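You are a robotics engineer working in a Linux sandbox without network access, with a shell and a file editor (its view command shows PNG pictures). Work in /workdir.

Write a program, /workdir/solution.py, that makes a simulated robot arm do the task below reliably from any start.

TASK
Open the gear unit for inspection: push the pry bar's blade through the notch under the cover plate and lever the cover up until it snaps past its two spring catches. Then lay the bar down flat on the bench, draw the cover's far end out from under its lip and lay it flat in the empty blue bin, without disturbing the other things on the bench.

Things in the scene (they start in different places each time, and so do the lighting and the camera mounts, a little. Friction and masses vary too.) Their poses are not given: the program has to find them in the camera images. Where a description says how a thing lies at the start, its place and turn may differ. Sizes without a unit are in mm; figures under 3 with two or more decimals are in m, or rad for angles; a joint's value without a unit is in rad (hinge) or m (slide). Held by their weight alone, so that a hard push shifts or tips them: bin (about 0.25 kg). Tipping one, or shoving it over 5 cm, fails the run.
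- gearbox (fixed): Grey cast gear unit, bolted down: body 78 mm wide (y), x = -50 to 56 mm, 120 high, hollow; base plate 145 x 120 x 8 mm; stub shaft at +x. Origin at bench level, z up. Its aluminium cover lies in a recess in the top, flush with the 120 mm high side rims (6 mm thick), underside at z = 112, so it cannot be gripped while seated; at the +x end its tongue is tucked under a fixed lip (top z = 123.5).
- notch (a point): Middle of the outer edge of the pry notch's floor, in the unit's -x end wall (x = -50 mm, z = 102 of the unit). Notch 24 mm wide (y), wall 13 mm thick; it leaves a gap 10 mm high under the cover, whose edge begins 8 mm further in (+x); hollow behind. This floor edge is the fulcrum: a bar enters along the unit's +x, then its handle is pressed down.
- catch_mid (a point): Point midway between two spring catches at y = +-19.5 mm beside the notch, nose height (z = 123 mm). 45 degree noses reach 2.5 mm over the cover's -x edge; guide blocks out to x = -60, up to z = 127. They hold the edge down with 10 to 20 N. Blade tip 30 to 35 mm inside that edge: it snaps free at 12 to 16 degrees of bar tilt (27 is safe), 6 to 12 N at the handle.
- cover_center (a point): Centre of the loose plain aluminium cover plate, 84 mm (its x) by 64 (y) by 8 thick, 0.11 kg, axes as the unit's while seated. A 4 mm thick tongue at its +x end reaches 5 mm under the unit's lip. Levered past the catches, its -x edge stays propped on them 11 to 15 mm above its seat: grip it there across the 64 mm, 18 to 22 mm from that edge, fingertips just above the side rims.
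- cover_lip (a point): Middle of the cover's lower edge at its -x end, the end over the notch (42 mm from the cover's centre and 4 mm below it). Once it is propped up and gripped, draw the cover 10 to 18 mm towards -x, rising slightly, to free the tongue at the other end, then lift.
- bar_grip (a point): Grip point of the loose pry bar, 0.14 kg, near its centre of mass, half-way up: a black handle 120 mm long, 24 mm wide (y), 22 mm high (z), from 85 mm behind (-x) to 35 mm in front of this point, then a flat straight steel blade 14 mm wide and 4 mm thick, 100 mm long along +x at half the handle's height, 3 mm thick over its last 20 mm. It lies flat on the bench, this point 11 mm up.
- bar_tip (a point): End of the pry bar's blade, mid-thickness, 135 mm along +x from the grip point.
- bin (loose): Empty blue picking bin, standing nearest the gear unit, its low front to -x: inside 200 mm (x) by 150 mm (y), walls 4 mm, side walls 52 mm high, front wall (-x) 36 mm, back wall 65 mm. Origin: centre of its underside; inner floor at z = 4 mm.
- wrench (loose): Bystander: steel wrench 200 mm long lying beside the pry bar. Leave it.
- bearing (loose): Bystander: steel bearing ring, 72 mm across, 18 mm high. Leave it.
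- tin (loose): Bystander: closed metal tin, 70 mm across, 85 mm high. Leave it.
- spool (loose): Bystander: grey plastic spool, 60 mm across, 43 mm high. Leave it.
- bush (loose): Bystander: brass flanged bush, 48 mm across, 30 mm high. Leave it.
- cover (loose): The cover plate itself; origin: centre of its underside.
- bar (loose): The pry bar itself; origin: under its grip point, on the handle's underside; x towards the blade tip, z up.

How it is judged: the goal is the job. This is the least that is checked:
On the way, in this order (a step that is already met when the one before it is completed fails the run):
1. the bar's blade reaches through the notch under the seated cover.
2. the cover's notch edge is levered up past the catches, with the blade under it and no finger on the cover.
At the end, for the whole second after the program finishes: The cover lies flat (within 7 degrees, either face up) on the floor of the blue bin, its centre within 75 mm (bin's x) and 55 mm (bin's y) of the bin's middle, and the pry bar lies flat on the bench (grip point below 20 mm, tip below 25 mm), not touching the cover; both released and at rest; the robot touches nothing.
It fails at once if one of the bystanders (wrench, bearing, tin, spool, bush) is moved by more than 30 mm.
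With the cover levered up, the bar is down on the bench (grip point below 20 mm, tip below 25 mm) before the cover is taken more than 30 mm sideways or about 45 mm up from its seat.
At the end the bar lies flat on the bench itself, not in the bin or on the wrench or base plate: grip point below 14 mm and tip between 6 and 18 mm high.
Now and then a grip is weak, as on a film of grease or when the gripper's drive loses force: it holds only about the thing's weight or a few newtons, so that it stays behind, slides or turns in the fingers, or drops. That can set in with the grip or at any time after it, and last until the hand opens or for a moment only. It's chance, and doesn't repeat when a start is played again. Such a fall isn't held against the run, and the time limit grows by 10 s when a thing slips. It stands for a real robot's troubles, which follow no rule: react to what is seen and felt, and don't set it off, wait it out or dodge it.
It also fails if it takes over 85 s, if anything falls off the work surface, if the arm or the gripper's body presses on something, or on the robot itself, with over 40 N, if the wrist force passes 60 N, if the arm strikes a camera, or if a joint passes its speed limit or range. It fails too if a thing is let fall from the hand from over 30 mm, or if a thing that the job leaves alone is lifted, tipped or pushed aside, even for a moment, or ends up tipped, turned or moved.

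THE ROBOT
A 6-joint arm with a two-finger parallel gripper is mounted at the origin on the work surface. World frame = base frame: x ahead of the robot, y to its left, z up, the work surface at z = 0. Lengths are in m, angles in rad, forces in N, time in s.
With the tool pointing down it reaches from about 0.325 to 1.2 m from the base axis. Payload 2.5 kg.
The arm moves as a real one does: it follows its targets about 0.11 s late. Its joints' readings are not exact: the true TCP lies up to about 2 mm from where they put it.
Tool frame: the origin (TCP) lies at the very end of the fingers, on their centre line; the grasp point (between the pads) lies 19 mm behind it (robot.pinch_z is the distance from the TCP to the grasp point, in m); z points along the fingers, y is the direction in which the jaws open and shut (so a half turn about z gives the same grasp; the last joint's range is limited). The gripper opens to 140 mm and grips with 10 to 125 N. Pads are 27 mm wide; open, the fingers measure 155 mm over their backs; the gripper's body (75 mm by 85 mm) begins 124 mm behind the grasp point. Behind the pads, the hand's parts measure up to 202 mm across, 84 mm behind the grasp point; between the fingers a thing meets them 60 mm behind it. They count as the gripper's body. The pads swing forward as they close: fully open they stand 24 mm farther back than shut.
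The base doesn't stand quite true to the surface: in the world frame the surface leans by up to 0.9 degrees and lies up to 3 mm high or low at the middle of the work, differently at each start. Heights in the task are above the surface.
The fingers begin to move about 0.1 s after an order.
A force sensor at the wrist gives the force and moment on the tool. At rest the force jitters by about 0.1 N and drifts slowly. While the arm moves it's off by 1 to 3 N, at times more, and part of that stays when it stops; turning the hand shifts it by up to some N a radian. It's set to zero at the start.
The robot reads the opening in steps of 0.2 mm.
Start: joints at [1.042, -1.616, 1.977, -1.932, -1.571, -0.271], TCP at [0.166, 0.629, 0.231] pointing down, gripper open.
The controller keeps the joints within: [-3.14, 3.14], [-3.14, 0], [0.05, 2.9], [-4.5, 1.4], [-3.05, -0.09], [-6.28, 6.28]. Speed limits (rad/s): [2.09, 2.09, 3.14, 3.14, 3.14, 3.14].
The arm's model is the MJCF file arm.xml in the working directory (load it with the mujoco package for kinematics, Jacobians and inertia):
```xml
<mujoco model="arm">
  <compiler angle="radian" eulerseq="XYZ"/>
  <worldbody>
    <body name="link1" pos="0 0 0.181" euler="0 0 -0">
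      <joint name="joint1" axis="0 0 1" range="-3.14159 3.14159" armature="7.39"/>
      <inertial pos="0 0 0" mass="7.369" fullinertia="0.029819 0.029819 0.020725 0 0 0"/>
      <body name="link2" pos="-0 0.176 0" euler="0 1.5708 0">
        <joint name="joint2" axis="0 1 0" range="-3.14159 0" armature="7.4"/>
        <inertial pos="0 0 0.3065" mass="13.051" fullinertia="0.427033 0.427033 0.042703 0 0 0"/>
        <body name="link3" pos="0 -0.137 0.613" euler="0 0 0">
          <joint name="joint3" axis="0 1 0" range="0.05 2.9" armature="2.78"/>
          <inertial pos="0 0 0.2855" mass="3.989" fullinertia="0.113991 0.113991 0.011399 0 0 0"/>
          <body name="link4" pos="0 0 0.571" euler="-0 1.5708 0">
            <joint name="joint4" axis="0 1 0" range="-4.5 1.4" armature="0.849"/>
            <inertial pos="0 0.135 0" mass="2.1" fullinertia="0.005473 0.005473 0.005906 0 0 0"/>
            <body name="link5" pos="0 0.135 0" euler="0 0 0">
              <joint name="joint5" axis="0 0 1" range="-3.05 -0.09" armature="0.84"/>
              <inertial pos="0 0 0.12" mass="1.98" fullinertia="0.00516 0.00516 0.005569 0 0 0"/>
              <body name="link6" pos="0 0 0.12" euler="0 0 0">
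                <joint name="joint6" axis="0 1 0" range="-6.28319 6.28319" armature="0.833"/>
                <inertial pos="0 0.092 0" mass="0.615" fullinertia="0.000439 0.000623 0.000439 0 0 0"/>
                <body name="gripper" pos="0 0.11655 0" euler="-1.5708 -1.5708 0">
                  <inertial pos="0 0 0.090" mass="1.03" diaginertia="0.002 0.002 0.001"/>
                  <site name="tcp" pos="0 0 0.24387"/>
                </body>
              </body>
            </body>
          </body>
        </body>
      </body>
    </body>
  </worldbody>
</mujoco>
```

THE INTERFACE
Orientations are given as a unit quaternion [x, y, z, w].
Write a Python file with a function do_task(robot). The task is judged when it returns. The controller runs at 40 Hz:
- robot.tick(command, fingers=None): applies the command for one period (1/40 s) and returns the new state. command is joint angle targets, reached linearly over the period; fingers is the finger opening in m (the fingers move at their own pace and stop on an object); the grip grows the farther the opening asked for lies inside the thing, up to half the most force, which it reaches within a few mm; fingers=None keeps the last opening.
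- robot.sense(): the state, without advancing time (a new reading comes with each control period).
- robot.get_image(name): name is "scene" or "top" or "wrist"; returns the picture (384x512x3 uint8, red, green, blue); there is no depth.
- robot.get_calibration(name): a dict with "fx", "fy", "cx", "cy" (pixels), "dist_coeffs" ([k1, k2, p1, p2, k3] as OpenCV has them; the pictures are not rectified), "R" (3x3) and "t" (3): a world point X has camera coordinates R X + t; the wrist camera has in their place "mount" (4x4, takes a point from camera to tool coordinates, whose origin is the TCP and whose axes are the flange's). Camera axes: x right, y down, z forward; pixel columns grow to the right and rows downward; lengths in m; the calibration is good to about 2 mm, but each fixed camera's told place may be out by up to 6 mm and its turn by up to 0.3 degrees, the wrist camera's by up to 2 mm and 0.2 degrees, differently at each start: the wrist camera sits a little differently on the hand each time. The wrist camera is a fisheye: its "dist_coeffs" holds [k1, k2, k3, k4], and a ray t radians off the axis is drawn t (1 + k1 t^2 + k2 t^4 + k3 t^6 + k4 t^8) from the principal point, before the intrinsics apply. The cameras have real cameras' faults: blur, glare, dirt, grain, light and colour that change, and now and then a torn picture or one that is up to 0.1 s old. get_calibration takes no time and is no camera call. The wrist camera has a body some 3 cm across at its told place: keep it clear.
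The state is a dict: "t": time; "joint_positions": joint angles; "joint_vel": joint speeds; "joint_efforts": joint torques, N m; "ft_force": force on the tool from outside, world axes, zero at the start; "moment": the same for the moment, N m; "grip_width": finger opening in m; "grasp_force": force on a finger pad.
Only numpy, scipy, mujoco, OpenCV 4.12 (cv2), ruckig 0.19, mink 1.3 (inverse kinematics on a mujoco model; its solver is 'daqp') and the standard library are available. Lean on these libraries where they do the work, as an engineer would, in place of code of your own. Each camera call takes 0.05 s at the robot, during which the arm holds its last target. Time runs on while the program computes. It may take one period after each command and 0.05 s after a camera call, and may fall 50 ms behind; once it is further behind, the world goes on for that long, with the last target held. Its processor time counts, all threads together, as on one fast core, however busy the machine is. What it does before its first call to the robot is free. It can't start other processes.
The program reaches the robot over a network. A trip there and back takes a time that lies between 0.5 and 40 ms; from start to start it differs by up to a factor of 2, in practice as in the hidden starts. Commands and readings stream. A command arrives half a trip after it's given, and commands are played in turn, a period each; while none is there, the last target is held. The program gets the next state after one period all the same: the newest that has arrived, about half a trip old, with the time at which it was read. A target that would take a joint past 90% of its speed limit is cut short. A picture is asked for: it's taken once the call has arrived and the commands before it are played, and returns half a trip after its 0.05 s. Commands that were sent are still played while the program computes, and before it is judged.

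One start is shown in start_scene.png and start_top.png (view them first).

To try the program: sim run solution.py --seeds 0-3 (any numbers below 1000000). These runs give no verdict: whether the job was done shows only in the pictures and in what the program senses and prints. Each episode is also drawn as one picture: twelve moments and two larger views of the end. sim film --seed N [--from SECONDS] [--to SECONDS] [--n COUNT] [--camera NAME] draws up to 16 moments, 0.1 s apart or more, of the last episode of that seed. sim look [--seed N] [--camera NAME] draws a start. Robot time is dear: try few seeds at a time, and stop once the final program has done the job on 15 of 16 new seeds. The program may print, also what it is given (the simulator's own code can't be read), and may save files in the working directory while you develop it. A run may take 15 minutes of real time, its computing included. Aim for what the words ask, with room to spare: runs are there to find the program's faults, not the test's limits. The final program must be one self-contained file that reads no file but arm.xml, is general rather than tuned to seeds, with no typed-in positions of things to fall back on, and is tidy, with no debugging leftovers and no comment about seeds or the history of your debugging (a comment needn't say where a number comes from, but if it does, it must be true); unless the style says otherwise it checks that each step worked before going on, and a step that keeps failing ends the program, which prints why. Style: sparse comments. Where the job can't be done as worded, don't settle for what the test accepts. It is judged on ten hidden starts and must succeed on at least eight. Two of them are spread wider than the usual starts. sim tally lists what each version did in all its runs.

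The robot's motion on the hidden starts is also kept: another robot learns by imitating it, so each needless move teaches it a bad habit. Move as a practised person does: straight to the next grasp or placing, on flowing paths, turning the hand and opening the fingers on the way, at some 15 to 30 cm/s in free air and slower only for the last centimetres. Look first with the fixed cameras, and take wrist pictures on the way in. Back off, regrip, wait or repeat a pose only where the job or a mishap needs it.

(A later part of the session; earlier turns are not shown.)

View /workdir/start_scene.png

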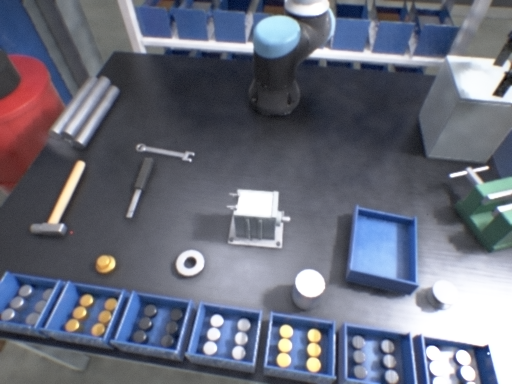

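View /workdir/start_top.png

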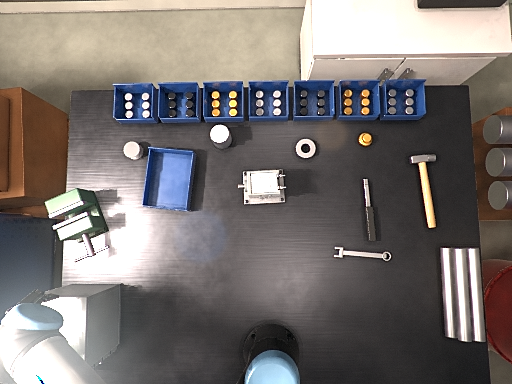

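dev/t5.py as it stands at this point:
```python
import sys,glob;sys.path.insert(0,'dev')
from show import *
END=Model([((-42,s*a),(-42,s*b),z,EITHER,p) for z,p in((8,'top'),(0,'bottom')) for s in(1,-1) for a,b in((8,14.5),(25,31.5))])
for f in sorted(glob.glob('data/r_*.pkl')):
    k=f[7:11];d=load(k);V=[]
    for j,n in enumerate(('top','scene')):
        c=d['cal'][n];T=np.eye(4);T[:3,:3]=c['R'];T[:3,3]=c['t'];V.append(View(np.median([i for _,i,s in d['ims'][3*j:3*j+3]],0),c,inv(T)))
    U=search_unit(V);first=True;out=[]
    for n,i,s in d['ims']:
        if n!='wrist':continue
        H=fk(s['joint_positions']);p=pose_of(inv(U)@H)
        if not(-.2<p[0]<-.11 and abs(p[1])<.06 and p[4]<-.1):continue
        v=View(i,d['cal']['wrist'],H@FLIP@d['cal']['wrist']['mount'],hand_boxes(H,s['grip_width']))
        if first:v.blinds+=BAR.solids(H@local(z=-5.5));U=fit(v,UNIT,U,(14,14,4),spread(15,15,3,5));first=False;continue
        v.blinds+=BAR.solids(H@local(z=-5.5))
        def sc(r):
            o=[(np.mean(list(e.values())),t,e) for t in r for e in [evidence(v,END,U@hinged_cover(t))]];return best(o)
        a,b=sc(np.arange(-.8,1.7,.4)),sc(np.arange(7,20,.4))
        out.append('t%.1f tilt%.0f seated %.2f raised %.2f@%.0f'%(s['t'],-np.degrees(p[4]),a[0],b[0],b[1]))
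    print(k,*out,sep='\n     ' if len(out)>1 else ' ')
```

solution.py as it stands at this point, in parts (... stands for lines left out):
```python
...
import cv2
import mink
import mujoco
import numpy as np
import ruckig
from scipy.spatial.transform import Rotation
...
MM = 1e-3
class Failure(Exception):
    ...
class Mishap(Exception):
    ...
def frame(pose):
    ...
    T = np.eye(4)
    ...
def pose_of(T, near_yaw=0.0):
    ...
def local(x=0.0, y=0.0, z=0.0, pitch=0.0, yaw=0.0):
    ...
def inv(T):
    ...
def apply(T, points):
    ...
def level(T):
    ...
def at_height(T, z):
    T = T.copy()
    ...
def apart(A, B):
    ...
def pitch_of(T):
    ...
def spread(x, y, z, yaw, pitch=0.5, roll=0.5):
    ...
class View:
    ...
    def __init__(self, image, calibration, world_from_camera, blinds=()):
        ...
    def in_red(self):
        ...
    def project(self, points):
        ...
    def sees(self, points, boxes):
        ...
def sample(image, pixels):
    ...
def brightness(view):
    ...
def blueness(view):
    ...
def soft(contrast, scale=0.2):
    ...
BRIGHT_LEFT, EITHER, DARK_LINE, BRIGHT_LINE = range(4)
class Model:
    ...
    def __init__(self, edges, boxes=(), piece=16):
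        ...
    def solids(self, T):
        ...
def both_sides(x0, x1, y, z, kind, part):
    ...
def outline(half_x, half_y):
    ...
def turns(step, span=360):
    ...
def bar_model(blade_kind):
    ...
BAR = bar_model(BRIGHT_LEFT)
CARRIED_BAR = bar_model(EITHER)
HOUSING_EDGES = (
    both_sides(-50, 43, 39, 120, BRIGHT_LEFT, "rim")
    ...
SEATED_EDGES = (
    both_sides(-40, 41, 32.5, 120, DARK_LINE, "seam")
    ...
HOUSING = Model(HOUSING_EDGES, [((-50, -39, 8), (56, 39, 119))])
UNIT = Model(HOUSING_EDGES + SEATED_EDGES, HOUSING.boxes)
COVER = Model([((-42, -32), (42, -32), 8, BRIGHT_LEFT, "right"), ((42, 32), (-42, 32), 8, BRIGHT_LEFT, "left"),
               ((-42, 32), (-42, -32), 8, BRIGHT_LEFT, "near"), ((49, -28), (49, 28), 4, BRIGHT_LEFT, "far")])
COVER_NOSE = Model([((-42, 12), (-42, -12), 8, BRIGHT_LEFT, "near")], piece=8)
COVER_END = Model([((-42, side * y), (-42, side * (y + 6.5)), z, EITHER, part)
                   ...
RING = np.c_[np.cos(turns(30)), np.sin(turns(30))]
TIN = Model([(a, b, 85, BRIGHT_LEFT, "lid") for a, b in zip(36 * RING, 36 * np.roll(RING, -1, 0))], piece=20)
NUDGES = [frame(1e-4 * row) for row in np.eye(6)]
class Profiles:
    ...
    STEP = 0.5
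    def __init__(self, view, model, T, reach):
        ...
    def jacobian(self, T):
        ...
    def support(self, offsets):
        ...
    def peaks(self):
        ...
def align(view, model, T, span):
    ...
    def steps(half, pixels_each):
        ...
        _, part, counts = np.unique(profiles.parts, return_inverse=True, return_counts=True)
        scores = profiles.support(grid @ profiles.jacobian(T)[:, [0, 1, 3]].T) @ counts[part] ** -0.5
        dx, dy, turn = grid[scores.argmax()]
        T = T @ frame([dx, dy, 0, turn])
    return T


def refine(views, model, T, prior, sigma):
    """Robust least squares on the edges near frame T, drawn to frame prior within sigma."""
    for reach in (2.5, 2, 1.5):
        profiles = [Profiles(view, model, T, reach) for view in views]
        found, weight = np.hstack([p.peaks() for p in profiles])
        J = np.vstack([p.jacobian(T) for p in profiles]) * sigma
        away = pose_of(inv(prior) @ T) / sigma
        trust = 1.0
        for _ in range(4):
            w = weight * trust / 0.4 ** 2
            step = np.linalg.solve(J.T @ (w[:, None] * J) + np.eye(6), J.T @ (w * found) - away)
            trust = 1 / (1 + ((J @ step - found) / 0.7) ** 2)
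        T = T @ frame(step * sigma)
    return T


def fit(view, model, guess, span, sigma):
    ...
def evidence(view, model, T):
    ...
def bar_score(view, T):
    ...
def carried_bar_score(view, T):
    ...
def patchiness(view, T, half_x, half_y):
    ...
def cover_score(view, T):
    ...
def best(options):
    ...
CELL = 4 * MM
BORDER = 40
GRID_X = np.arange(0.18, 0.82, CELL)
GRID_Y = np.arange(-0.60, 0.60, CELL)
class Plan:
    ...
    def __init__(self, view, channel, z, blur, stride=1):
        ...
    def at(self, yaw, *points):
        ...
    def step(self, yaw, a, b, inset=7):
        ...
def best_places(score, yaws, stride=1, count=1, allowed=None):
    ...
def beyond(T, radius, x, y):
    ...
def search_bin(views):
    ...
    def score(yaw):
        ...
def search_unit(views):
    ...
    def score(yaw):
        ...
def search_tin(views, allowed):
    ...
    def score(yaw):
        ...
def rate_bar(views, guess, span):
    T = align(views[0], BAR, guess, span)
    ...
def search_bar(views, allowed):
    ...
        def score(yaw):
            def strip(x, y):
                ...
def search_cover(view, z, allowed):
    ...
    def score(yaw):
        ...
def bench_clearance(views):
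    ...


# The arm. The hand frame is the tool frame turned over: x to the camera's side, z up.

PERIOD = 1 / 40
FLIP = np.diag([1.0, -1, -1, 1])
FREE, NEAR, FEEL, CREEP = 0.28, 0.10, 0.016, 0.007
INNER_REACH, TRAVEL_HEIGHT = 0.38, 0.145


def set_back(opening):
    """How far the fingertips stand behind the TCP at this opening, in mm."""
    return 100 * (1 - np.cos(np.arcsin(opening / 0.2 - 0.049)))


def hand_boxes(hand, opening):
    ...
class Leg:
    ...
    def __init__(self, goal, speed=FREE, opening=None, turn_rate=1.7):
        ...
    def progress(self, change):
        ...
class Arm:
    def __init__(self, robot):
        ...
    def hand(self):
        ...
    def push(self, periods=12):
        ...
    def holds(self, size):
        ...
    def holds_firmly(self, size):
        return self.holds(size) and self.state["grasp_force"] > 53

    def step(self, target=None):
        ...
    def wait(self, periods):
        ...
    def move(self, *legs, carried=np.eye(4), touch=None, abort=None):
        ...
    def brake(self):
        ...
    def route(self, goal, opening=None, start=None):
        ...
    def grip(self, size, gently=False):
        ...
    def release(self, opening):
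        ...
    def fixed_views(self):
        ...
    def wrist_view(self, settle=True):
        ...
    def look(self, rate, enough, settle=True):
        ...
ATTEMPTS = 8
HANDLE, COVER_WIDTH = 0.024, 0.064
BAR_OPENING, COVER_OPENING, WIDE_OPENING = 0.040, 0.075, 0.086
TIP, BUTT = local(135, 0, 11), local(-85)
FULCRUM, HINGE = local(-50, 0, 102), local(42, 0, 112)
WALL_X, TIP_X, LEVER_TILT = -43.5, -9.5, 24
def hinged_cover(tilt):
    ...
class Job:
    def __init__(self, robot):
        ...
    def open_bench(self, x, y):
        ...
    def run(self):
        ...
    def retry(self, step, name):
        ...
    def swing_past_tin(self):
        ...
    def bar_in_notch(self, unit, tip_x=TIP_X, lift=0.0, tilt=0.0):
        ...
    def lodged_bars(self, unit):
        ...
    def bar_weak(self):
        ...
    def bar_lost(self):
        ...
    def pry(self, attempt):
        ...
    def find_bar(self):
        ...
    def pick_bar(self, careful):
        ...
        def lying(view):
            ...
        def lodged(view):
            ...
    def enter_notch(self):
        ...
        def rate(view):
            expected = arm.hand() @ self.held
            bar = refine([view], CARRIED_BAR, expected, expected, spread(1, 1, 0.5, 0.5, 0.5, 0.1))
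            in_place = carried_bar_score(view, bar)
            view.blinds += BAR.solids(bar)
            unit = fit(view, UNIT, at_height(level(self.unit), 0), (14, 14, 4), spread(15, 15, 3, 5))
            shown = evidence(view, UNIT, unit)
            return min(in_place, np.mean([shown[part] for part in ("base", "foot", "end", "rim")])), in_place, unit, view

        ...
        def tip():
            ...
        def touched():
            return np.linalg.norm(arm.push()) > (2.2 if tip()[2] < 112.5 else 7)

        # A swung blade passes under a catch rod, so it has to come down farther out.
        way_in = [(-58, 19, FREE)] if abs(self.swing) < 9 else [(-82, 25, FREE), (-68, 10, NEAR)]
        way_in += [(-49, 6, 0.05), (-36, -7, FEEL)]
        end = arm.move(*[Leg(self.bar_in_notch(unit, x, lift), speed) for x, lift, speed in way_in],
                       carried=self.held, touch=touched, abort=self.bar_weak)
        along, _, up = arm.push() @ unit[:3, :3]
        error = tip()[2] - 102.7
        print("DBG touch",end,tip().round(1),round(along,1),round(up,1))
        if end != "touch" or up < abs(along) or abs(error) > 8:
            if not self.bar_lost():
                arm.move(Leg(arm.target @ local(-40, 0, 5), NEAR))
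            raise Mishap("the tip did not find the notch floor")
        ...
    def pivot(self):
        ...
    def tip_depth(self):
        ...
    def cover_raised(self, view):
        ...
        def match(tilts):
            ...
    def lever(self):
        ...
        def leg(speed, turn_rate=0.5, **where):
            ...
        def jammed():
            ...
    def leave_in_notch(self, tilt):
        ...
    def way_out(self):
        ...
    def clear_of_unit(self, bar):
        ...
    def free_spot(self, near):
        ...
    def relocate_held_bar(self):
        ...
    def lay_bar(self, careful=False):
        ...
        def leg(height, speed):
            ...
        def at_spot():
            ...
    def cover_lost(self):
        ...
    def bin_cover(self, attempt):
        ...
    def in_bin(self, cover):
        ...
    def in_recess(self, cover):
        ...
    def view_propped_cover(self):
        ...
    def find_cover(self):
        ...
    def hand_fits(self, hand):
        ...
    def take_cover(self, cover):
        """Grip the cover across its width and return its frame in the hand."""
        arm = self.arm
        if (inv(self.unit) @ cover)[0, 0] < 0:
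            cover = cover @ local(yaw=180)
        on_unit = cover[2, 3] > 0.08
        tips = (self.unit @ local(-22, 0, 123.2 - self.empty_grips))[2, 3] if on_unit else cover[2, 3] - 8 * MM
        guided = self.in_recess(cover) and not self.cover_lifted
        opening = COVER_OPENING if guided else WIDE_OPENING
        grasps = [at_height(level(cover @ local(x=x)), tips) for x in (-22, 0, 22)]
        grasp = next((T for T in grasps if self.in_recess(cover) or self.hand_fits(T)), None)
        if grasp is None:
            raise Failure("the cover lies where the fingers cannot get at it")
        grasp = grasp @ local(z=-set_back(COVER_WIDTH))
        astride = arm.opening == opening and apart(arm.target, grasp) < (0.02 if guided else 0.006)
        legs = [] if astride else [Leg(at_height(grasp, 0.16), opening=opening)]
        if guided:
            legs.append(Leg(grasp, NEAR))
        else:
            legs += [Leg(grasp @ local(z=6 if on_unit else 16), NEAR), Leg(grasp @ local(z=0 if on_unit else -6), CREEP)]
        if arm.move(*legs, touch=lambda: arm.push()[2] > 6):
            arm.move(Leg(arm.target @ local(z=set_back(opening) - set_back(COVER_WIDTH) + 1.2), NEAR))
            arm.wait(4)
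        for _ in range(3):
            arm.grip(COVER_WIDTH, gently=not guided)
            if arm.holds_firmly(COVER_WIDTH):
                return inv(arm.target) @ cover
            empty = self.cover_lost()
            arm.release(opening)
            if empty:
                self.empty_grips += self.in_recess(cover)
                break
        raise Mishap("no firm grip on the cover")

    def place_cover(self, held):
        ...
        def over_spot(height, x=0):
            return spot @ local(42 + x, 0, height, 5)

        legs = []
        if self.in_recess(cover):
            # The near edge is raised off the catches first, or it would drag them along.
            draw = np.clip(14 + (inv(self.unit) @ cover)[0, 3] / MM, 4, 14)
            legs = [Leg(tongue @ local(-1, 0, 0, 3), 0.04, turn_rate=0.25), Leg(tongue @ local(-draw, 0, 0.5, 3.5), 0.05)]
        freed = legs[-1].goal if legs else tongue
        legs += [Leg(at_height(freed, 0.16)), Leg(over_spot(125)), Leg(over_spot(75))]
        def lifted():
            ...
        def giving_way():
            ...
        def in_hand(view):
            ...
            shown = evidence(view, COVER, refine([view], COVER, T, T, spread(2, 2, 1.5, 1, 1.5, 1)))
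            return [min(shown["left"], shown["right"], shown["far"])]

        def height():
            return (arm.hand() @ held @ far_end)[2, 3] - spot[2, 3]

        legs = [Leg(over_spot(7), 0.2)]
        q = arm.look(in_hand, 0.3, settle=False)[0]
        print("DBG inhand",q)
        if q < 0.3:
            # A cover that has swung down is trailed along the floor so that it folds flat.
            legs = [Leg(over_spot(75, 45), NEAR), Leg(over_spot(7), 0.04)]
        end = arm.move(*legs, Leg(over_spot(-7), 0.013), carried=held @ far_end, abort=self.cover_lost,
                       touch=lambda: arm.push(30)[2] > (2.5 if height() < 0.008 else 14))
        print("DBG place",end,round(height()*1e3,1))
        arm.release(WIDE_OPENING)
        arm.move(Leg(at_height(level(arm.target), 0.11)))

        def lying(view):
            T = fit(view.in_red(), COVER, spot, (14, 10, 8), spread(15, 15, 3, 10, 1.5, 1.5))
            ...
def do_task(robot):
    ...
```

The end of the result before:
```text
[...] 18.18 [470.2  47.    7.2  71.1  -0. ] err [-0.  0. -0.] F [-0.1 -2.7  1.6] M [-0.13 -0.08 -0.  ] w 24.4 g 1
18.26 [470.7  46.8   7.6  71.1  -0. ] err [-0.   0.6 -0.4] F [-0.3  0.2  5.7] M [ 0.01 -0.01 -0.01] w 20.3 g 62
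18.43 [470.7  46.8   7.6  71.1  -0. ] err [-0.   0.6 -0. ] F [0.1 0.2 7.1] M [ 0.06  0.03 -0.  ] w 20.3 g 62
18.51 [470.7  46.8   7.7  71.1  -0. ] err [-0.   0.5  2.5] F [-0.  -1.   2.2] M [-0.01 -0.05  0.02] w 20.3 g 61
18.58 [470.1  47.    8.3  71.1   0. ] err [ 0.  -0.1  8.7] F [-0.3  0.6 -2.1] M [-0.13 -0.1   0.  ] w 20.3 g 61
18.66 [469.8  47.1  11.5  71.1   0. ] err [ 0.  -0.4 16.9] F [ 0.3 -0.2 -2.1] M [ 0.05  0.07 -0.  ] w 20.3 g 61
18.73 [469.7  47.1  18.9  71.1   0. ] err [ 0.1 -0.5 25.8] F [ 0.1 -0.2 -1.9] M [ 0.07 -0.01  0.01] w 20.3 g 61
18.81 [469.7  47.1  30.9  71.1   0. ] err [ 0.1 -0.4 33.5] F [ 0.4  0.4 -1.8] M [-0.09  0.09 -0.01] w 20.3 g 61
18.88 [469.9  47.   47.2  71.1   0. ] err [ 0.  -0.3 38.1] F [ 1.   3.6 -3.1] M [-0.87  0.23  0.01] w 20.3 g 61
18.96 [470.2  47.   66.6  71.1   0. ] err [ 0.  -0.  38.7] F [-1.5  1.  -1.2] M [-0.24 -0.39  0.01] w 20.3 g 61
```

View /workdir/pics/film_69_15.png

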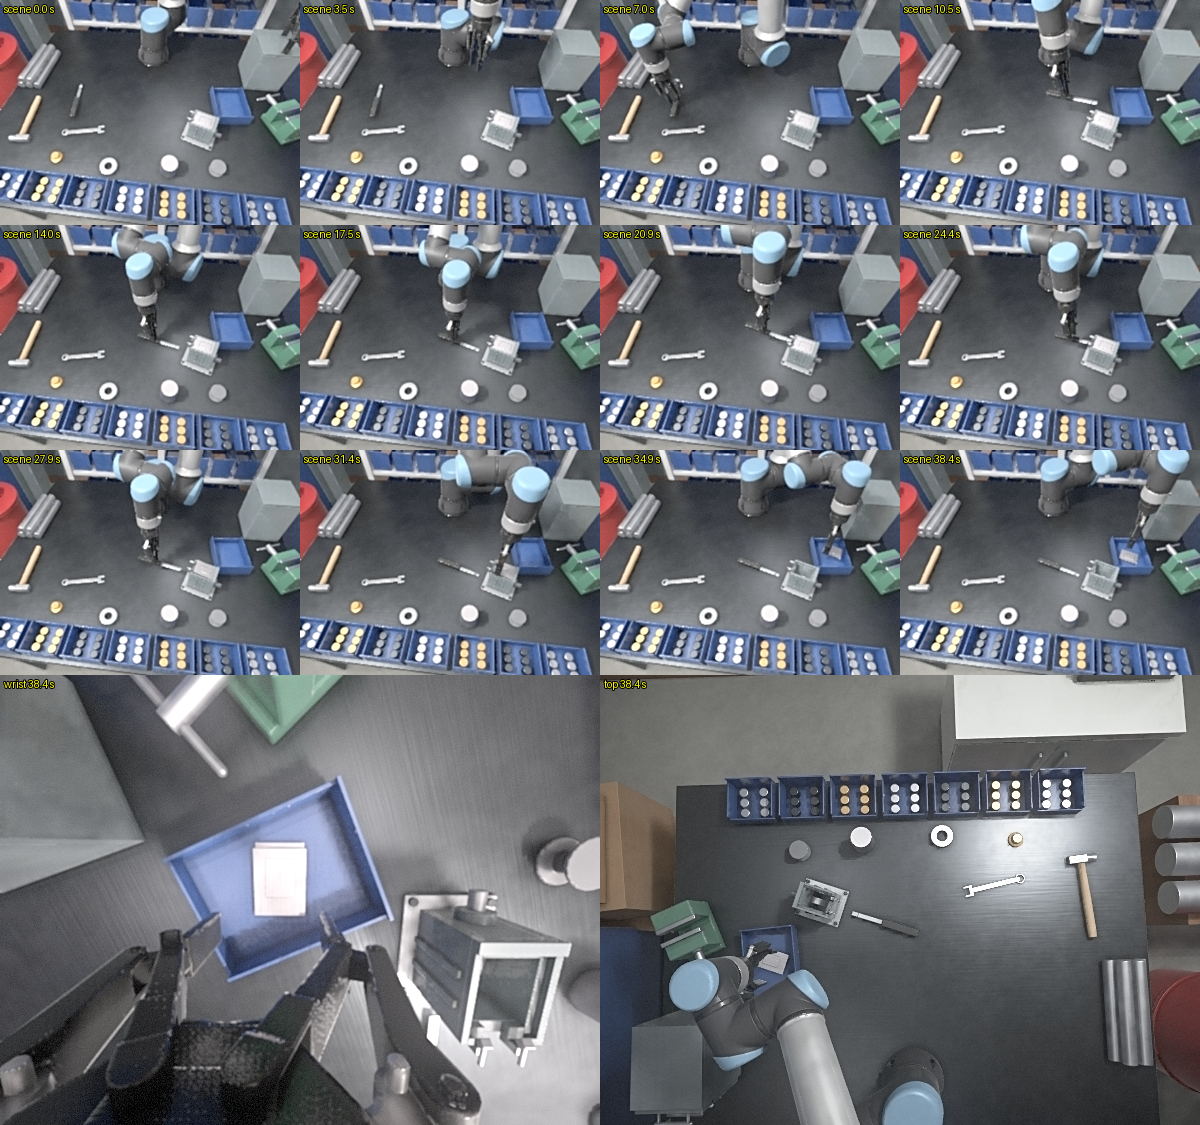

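```bash
cd /workdir && cp solution.py dev/v_dbg.py && python - <<'E'
import re
s=open('solution.py').read()
s=''.join(l for l in s.splitlines(True) if 'DBG' not in l)
def rep(a,b):
    global s
    assert s.count(a)==1,(s.count(a),a)
    s=s.replace(a,b)
rep('''        q = arm.look(in_hand, 0.3, settle=False)[0]
        if q < 0.3:
''','''        if arm.look(in_hand, 0.3, settle=False)[0] < 0.3:
''')
rep('''        end = arm.move(*legs, Leg(over_spot(-7), 0.013), carried=held @ far_end, abort=self.cover_lost,
                       touch=lambda''','''        arm.move(*legs, Leg(over_spot(-7), 0.013), carried=held @ far_end, abort=self.cover_lost,
                 touch=lambda''')
rep('self.state["grasp_force"] > 53','self.state["grasp_force"] > FIRM_GRIP')
rep('INNER_REACH, TRAVEL_HEIGHT = 0.38, 0.145\n','INNER_REACH, TRAVEL_HEIGHT = 0.38, 0.145\nFIRM_GRIP = 50\n')
rep('''            raise Mishap("the tip did not find the notch floor")''','''            raise Mishap("the grip on the bar gave way" if end == "abort" else "the tip did not find the notch floor")''')
rep('''    def refine(''','''    def refine(''') if False else None
open('solution.py','w').write(s)
E
python -m pyflakes solution.py 2>&1 | head; awk 'length>120{print FILENAME": "FNR": "length}' solution.py; grep -n "print(" solution.py; grep -n "#" solution.py
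python - <<'E'
import ast,re
s=open('/workdir/solution.py').read();t=ast.parse(s)
names=set()
for n in ast.walk(t):
    if isinstance(n,(ast.FunctionDef,ast.ClassDef)):names.add(n.name)
    if isinstance(n,ast.Name) and isinstance(n.ctx,ast.Store):names.add(n.id)
    if isinstance(n,ast.Attribute) and isinstance(n.ctx,ast.Store):names.add(n.attr)
print([n for n in names if len(re.findall(r'\b'+n+r'\b',s))<2])
E
```

```text
solution.py: 856: 121
solution.py: 1102: 121
solution.py: 1131: 122
705:            print("the cover is back in its seat")
714:                print(f"{self.arm.state['t']:.1f} s, {name}: {mishap}")
1183:        print("done: the cover lies in the bin and the bar on the bench")
1185:        print(f"stopped: {failure}")
22:# Geometry. A pose is (x, y, z, yaw, pitch, roll); positive pitch dips the +x end.
74:# Pictures
139:# Edge models, in mm, and their fit to pictures
337:# Search of the whole bench
486:# The arm. The hand frame is the tool frame turned over: x to the camera's side, z up.
667:# The job
717:    # The bar
789:            # The hand starts just over a cabinet, and the pads would swing into it if they closed there.
871:        # A swung blade passes under a catch rod, so it has to come down farther out.
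882:        # A wrong height came from a wrong range along the camera's slanting line of sight.
1018:    # The cover
1129:            # The near edge is raised off the catches first, or it would drag them along.
1164:            # A cover that has swung down is trailed along the floor so that it folds flat.
['max_acceleration', 'do_task', 'target_position', 'max_velocity', 'max_jerk']
```

```bash
cd /workdir && python - <<'E'
s=open('solution.py').read()
def rep(a,b):
    global s
    assert s.count(a)==1,(s.count(a),a)
    s=s.replace(a,b)
rep('''            return min(in_place, np.mean([shown[part] for part in ("base", "foot", "end", "rim")])), in_place, unit, view
''','''            in_sight = np.mean([shown[part] for part in ("base", "foot", "end", "rim")])
            return min(in_place, in_sight), in_place, unit, view
''')
rep('''            legs += [Leg(grasp @ local(z=6 if on_unit else 16), NEAR), Leg(grasp @ local(z=0 if on_unit else -6), CREEP)]
''','''            feel_from, feel_to = (6, 0) if on_unit else (16, -6)
            legs += [Leg(grasp @ local(z=feel_from), NEAR), Leg(grasp @ local(z=feel_to), CREEP)]
''')
rep('''            legs = [Leg(tongue @ local(-1, 0, 0, 3), 0.04, turn_rate=0.25), Leg(tongue @ local(-draw, 0, 0.5, 3.5), 0.05)]
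''','''            legs = [Leg(tongue @ local(-1, 0, 0, 3), 0.04, turn_rate=0.25),
                    Leg(tongue @ local(-draw, 0, 0.5, 3.5), 0.05)]
''')
open('solution.py','w').write(s)
E
cat dev/t4.py; python dev/t4.py 2>&1 | tail -30
```

```text
import sys,pickle,time;sys.path.insert(0,'.')
from solution import *
class R:
    def __init__(s,d):s.d=d;s.n=0
    def sense(s):return s.d['s']
    def get_calibration(s,n):return s.d['cal'][n]
    def get_image(s,n):s.n+=1;return s.d['im'][n][s.n%3]
I=[]
for i in range(24):
    d=pickle.load(open(f'data/g{i}.pkl','rb'));t=time.process_time();j=Job(R(d));t=time.process_time()-t
    near=at_height(level(j.way_out()[-1].goal@inv(j.pivot())),0);sp=j.free_spot(near);V=j.arm.fixed_views()
    o=sorted(search_bar(V,j.open_bench),key=lambda x:-x[0]);o2=[x[0] for x in o if apart(x[1],j.bar)>.02]
    print(i,'%.2fs'%t,j.swing,'spot %.3f'%apart(near,sp),sp is j.home,'bar %.2f %.2f'%(o[0][0],o2[0]),np.degrees(pose_of(j.unit)[3]).round())
    im=np.ascontiguousarray(d['im']['top'][0][...,::-1])
    x,y=np.nonzero(j.clearance==0);u=V[0].project(np.c_[GRID_X[x],GRID_Y[y],x*0]).round().astype(int);u=u[(u[:,0]<512)&(u[:,1]<384)];im[u[:,1],u[:,0]]=im[u[:,1],u[:,0]]*.4+np.array([0,120,120])
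    for m,T,c in((BAR,sp,(0,255,0)),(BAR,j.bar,(0,0,255)),(TIN,j.tin,(255,0,255))):
        for a,b in V[0].project(apply(T,m.points[:,[0,-1]])):cv2.line(im,tuple(np.int32(a*16)),tuple(np.int32(b*16)),c,1,cv2.LINE_AA,4)
    I.append(im[100:290,100:440])
cv2.imwrite('/tmp/a.png',np.vstack([np.hstack(I[i:i+4]) for i in range(0,24,4)]))
Traceback (most recent call last):
  File "/workdir/dev/t4.py", line 11, in <module>
    near=at_height(level(j.way_out()[-1].goal@inv(j.pivot())),0);sp=j.free_spot(near);V=j.arm.fixed_views()
                         ~~~~~~~~~^^
  File "/workdir/solution.py", line 951, in way_out
    for tip_x, speed in ((min(self.tip_depth() + 3, TIP_X), NEAR), (-88, 0.16))]
                              ~~~~~~~~~~~~~~^^
  File "/workdir/solution.py", line 892, in tip_depth
    return (inv(self.notch) @ self.arm.target @ self.held @ TIP)[0, 3] / MM
            ~~~~~~~~~~~~~~~~~~~~~~~~~~~~~~~~~~^~~~~~~~~~~
ValueError: matmul: Input operand 1 does not have enough dimensions (has 0, gufunc core with signature (n?,k),(k,m?)->(n?,m?) requires 1)
```

```bash
cd /workdir && cat > dev/t5.py <<'E'
exec(open('dev/t4.py').read().split('I=[]')[0])
P=[]
for i in range(24):
    j=Job(R(pickle.load(open(f'data/g{i}.pkl','rb'))))
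    P.append(np.r_[j.unit[:2,3],j.bin[:2,3],j.bar[:2,3],j.tin[:2,3]])
P=np.array(P);print(P.min(0).round(2));print(P.max(0).round(2))
E
python dev/t5.py; md5sum solution.py; sim run solution.py --seeds 100-103
```

```text
[ 0.45  0.02  0.35  0.26  0.36 -0.36  0.64 -0.01]
[ 0.67  0.27  0.6   0.45  0.69 -0.14  0.76  0.24]
afd7d5c33d3ec270092051e893b61b69  solution.py
seed 100: ran (26.79 s, 0.28 s of it while the program computed)
  peaks (forces smoothed over 0.04 s; joint_speed as a share of its limit): {'wrist_N': 10.39, 'joint_speed': 0.51}
  printed:
    done: the cover lies in the bin and the bar on the bench
seed 101: ran (27.77 s, 0.33 s of it while the program computed)
  peaks (forces smoothed over 0.04 s; joint_speed as a share of its limit): {'wrist_N': 10.62, 'joint_speed': 0.39}
  printed:
    done: the cover lies in the bin and the bar on the bench
seed 102: ran (27.86 s, 0.32 s of it while the program computed)
  peaks (forces smoothed over 0.04 s; joint_speed as a share of its limit): {'wrist_N': 11.93, 'joint_speed': 0.39}
  printed:
    20.4 s, moving the cover: the cover slipped or stuck
    done: the cover lies in the bin and the bar on the bench
seed 103: ran (27.34 s, 0.28 s of it while the program computed)
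  peaks (forces smoothed over 0.04 s; joint_speed as a share of its limit): {'wrist_N': 14.77, 'joint_speed': 0.56}
  printed:
    7.1 s, prying: the grip on the bar gave way
    done: the cover lies in the bin and the bar on the bench
seed 100 drawn, picture: /workdir/pics/film_73_100.png
seed 101 drawn, picture: /workdir/pics/film_73_101.png
seed 102 drawn, picture: /workdir/pics/film_73_102.png
seed 103 drawn, picture: /workdir/pics/film_73_103.png
4 run
```

View /workdir/pics/film_73_100.png

```bash
cd /workdir && cat > dev/ends.py <<'E'
import sys,glob,cv2,numpy as np
I=[]
for s in sys.argv[1:]:
    p=max(glob.glob(f'pics/film_*_{s}.png'),key=lambda p:int(p.split('_')[1]));im=cv2.imread(p)
    row=np.hstack([cv2.resize(im[:225,:300],(600,450)),im[675:]]);cv2.putText(row,s,(10,60),0,1.2,(0,0,255),2);I.append(row)
cv2.imwrite('/tmp/e.png',np.vstack(I))
E
python dev/ends.py 101 102 103
```

View /tmp/e.png

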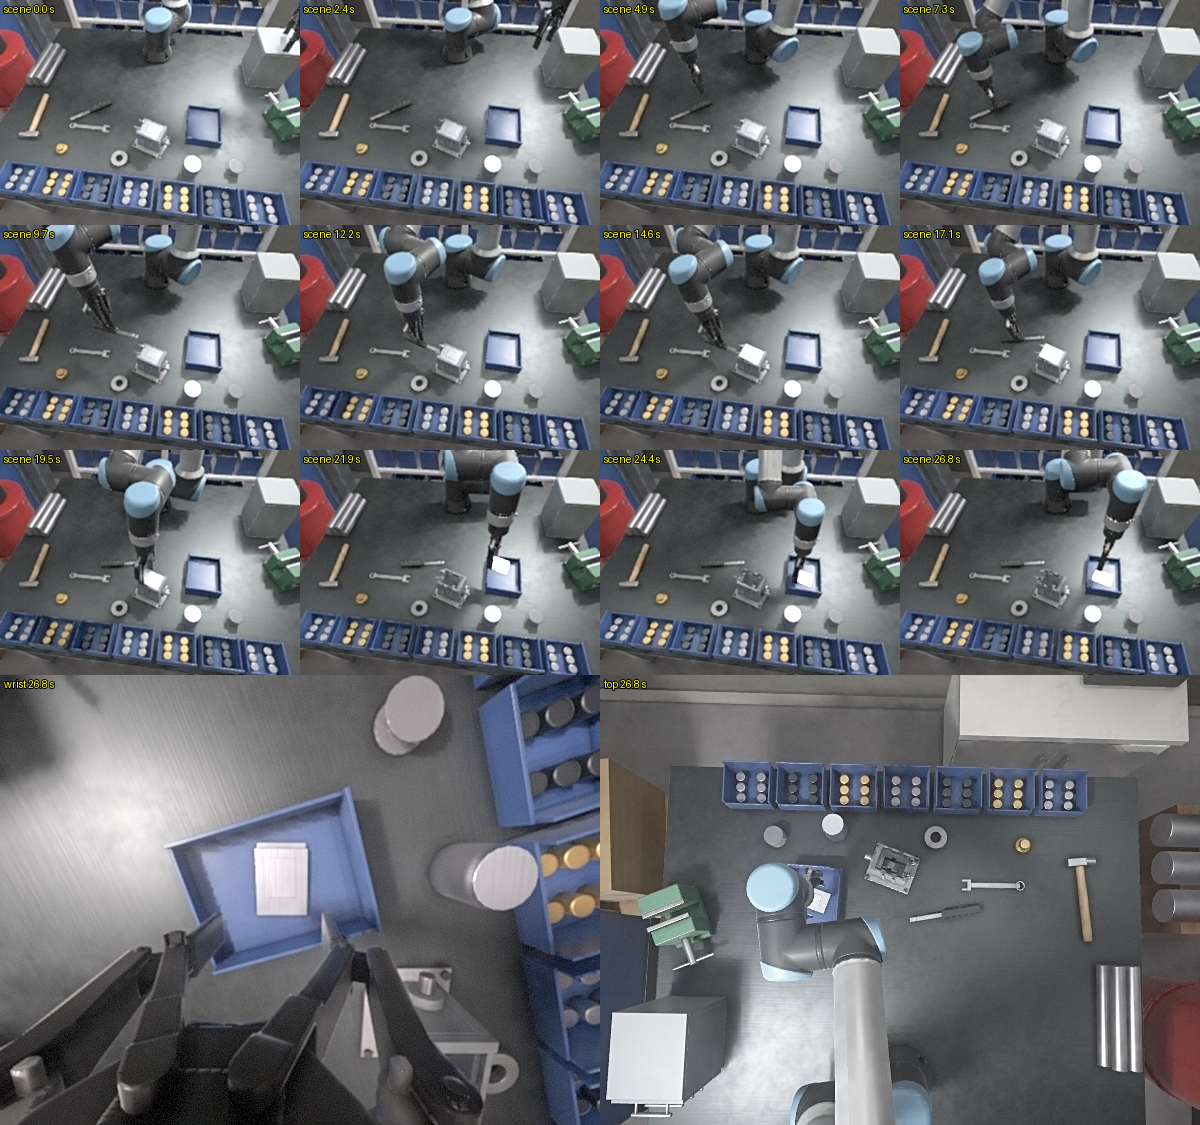

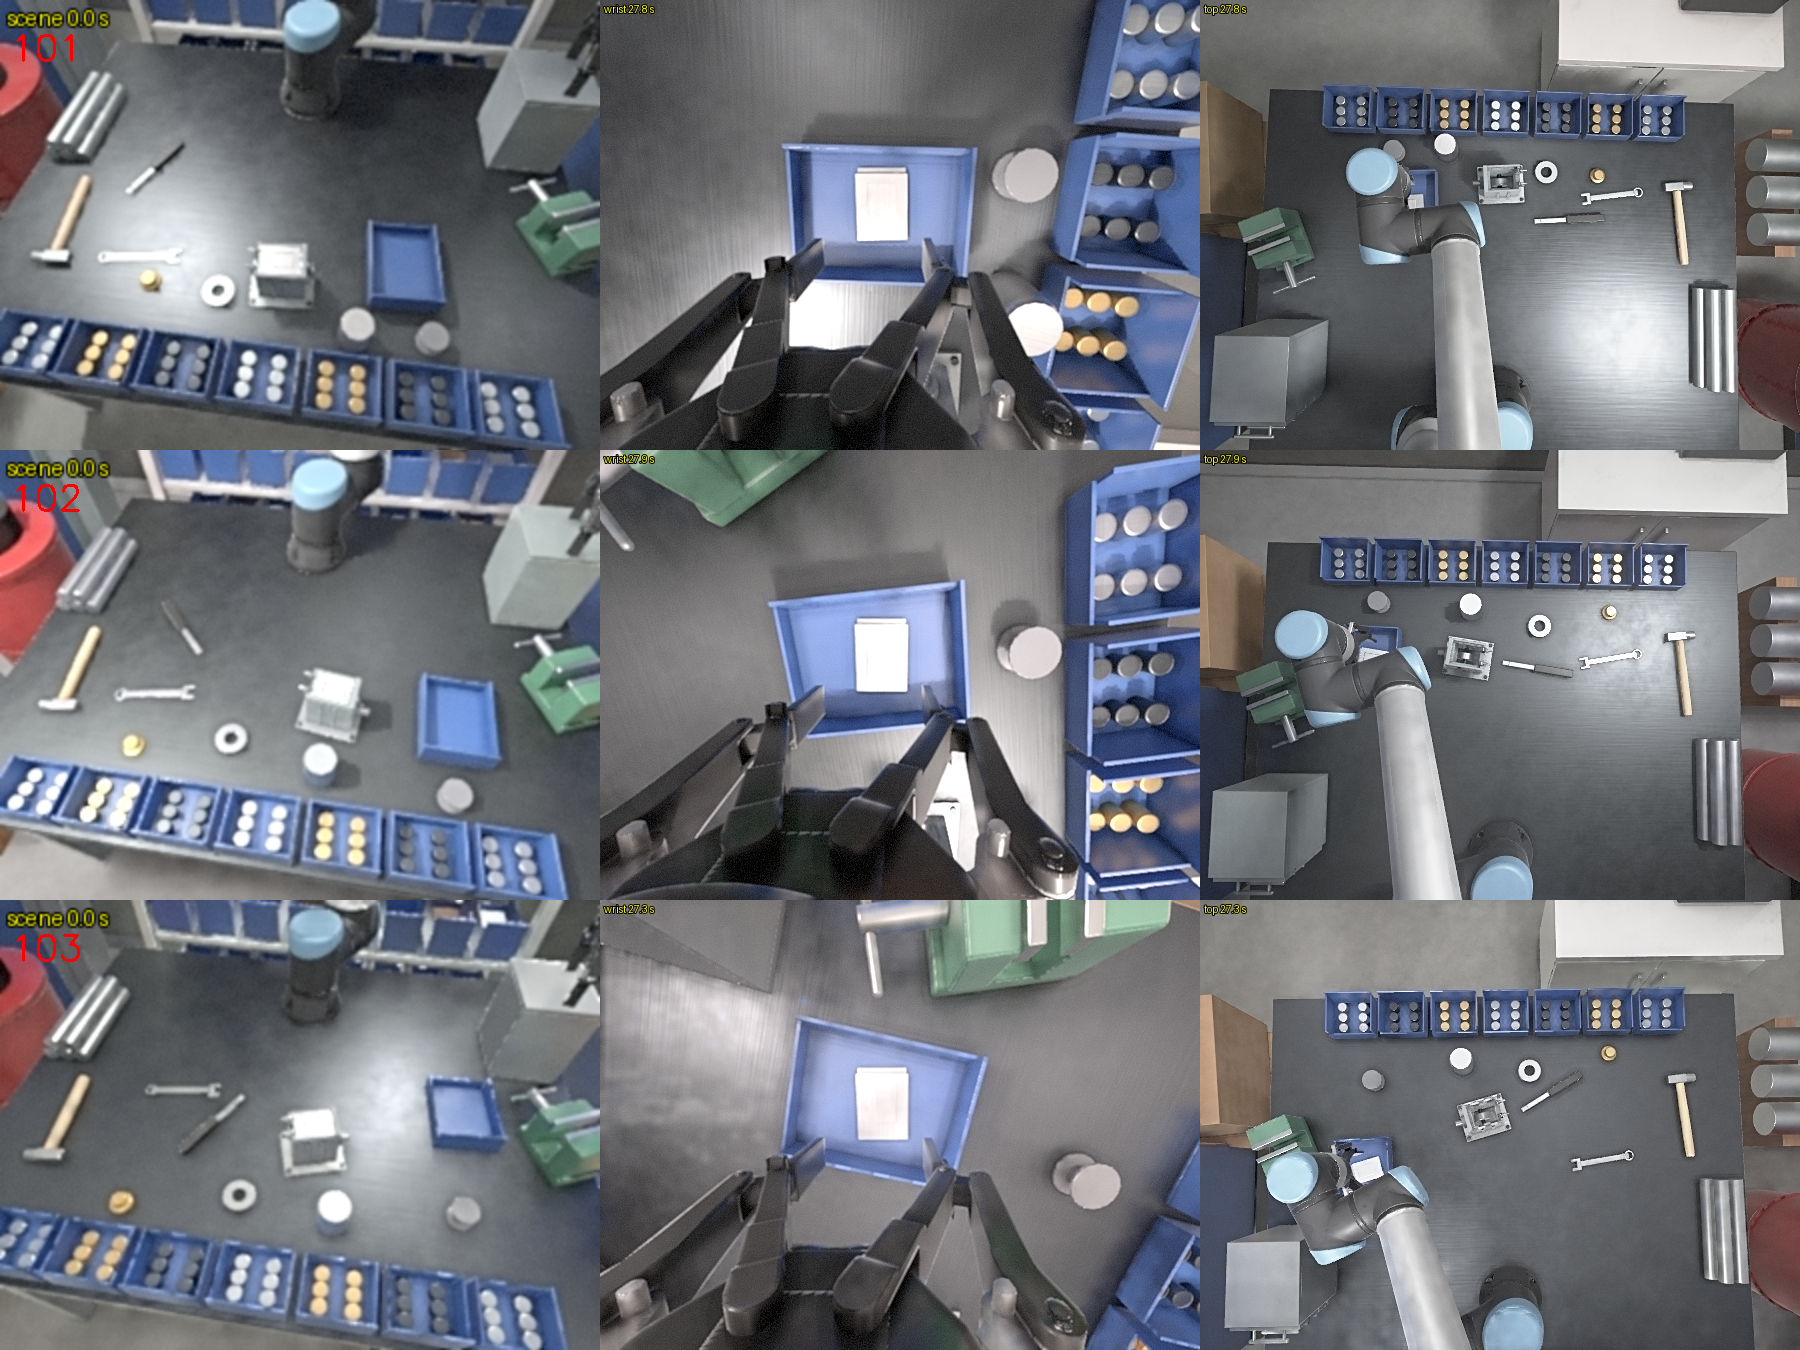

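```bash
cd /workdir && sim run solution.py --seeds 104-107 && python dev/ends.py 104 105 106 107
```

View /tmp/e.png

```text
seed 104: ran (26.39 s, 0.26 s of it while the program computed)
  peaks (forces smoothed over 0.04 s; joint_speed as a share of its limit): {'wrist_N': 8.46, 'joint_speed': 0.37}
  printed:
    done: the cover lies in the bin and the bar on the bench
seed 105: ran (26.28 s, 0.24 s of it while the program computed)
  peaks (forces smoothed over 0.04 s; joint_speed as a share of its limit): {'wrist_N': 16.77, 'joint_speed': 0.31}
  printed:
    done: the cover lies in the bin and the bar on the bench
seed 106: stopped at 24.09 s: the force at the wrist passed 60 N (24.09 s, 0.33 s of it while the program computed)
  peaks (forces smoothed over 0.04 s; joint_speed as a share of its limit): {'wrist_N': 65.37, 'joint_speed': 0.33}
seed 107: ran (26.63 s, 0.28 s of it while the program computed)
  peaks (forces smoothed over 0.04 s; joint_speed as a share of its limit): {'wrist_N': 9.74, 'joint_speed': 0.42}
  printed:
    done: the cover lies in the bin and the bar on the bench
seed 104 drawn, picture: /workdir/pics/film_77_104.png
seed 105 drawn, picture: /workdir/pics/film_77_105.png
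seed 106 drawn, picture: /workdir/pics/film_77_106.png
seed 107 drawn, picture: /workdir/pics/film_77_107.png
4 run
```

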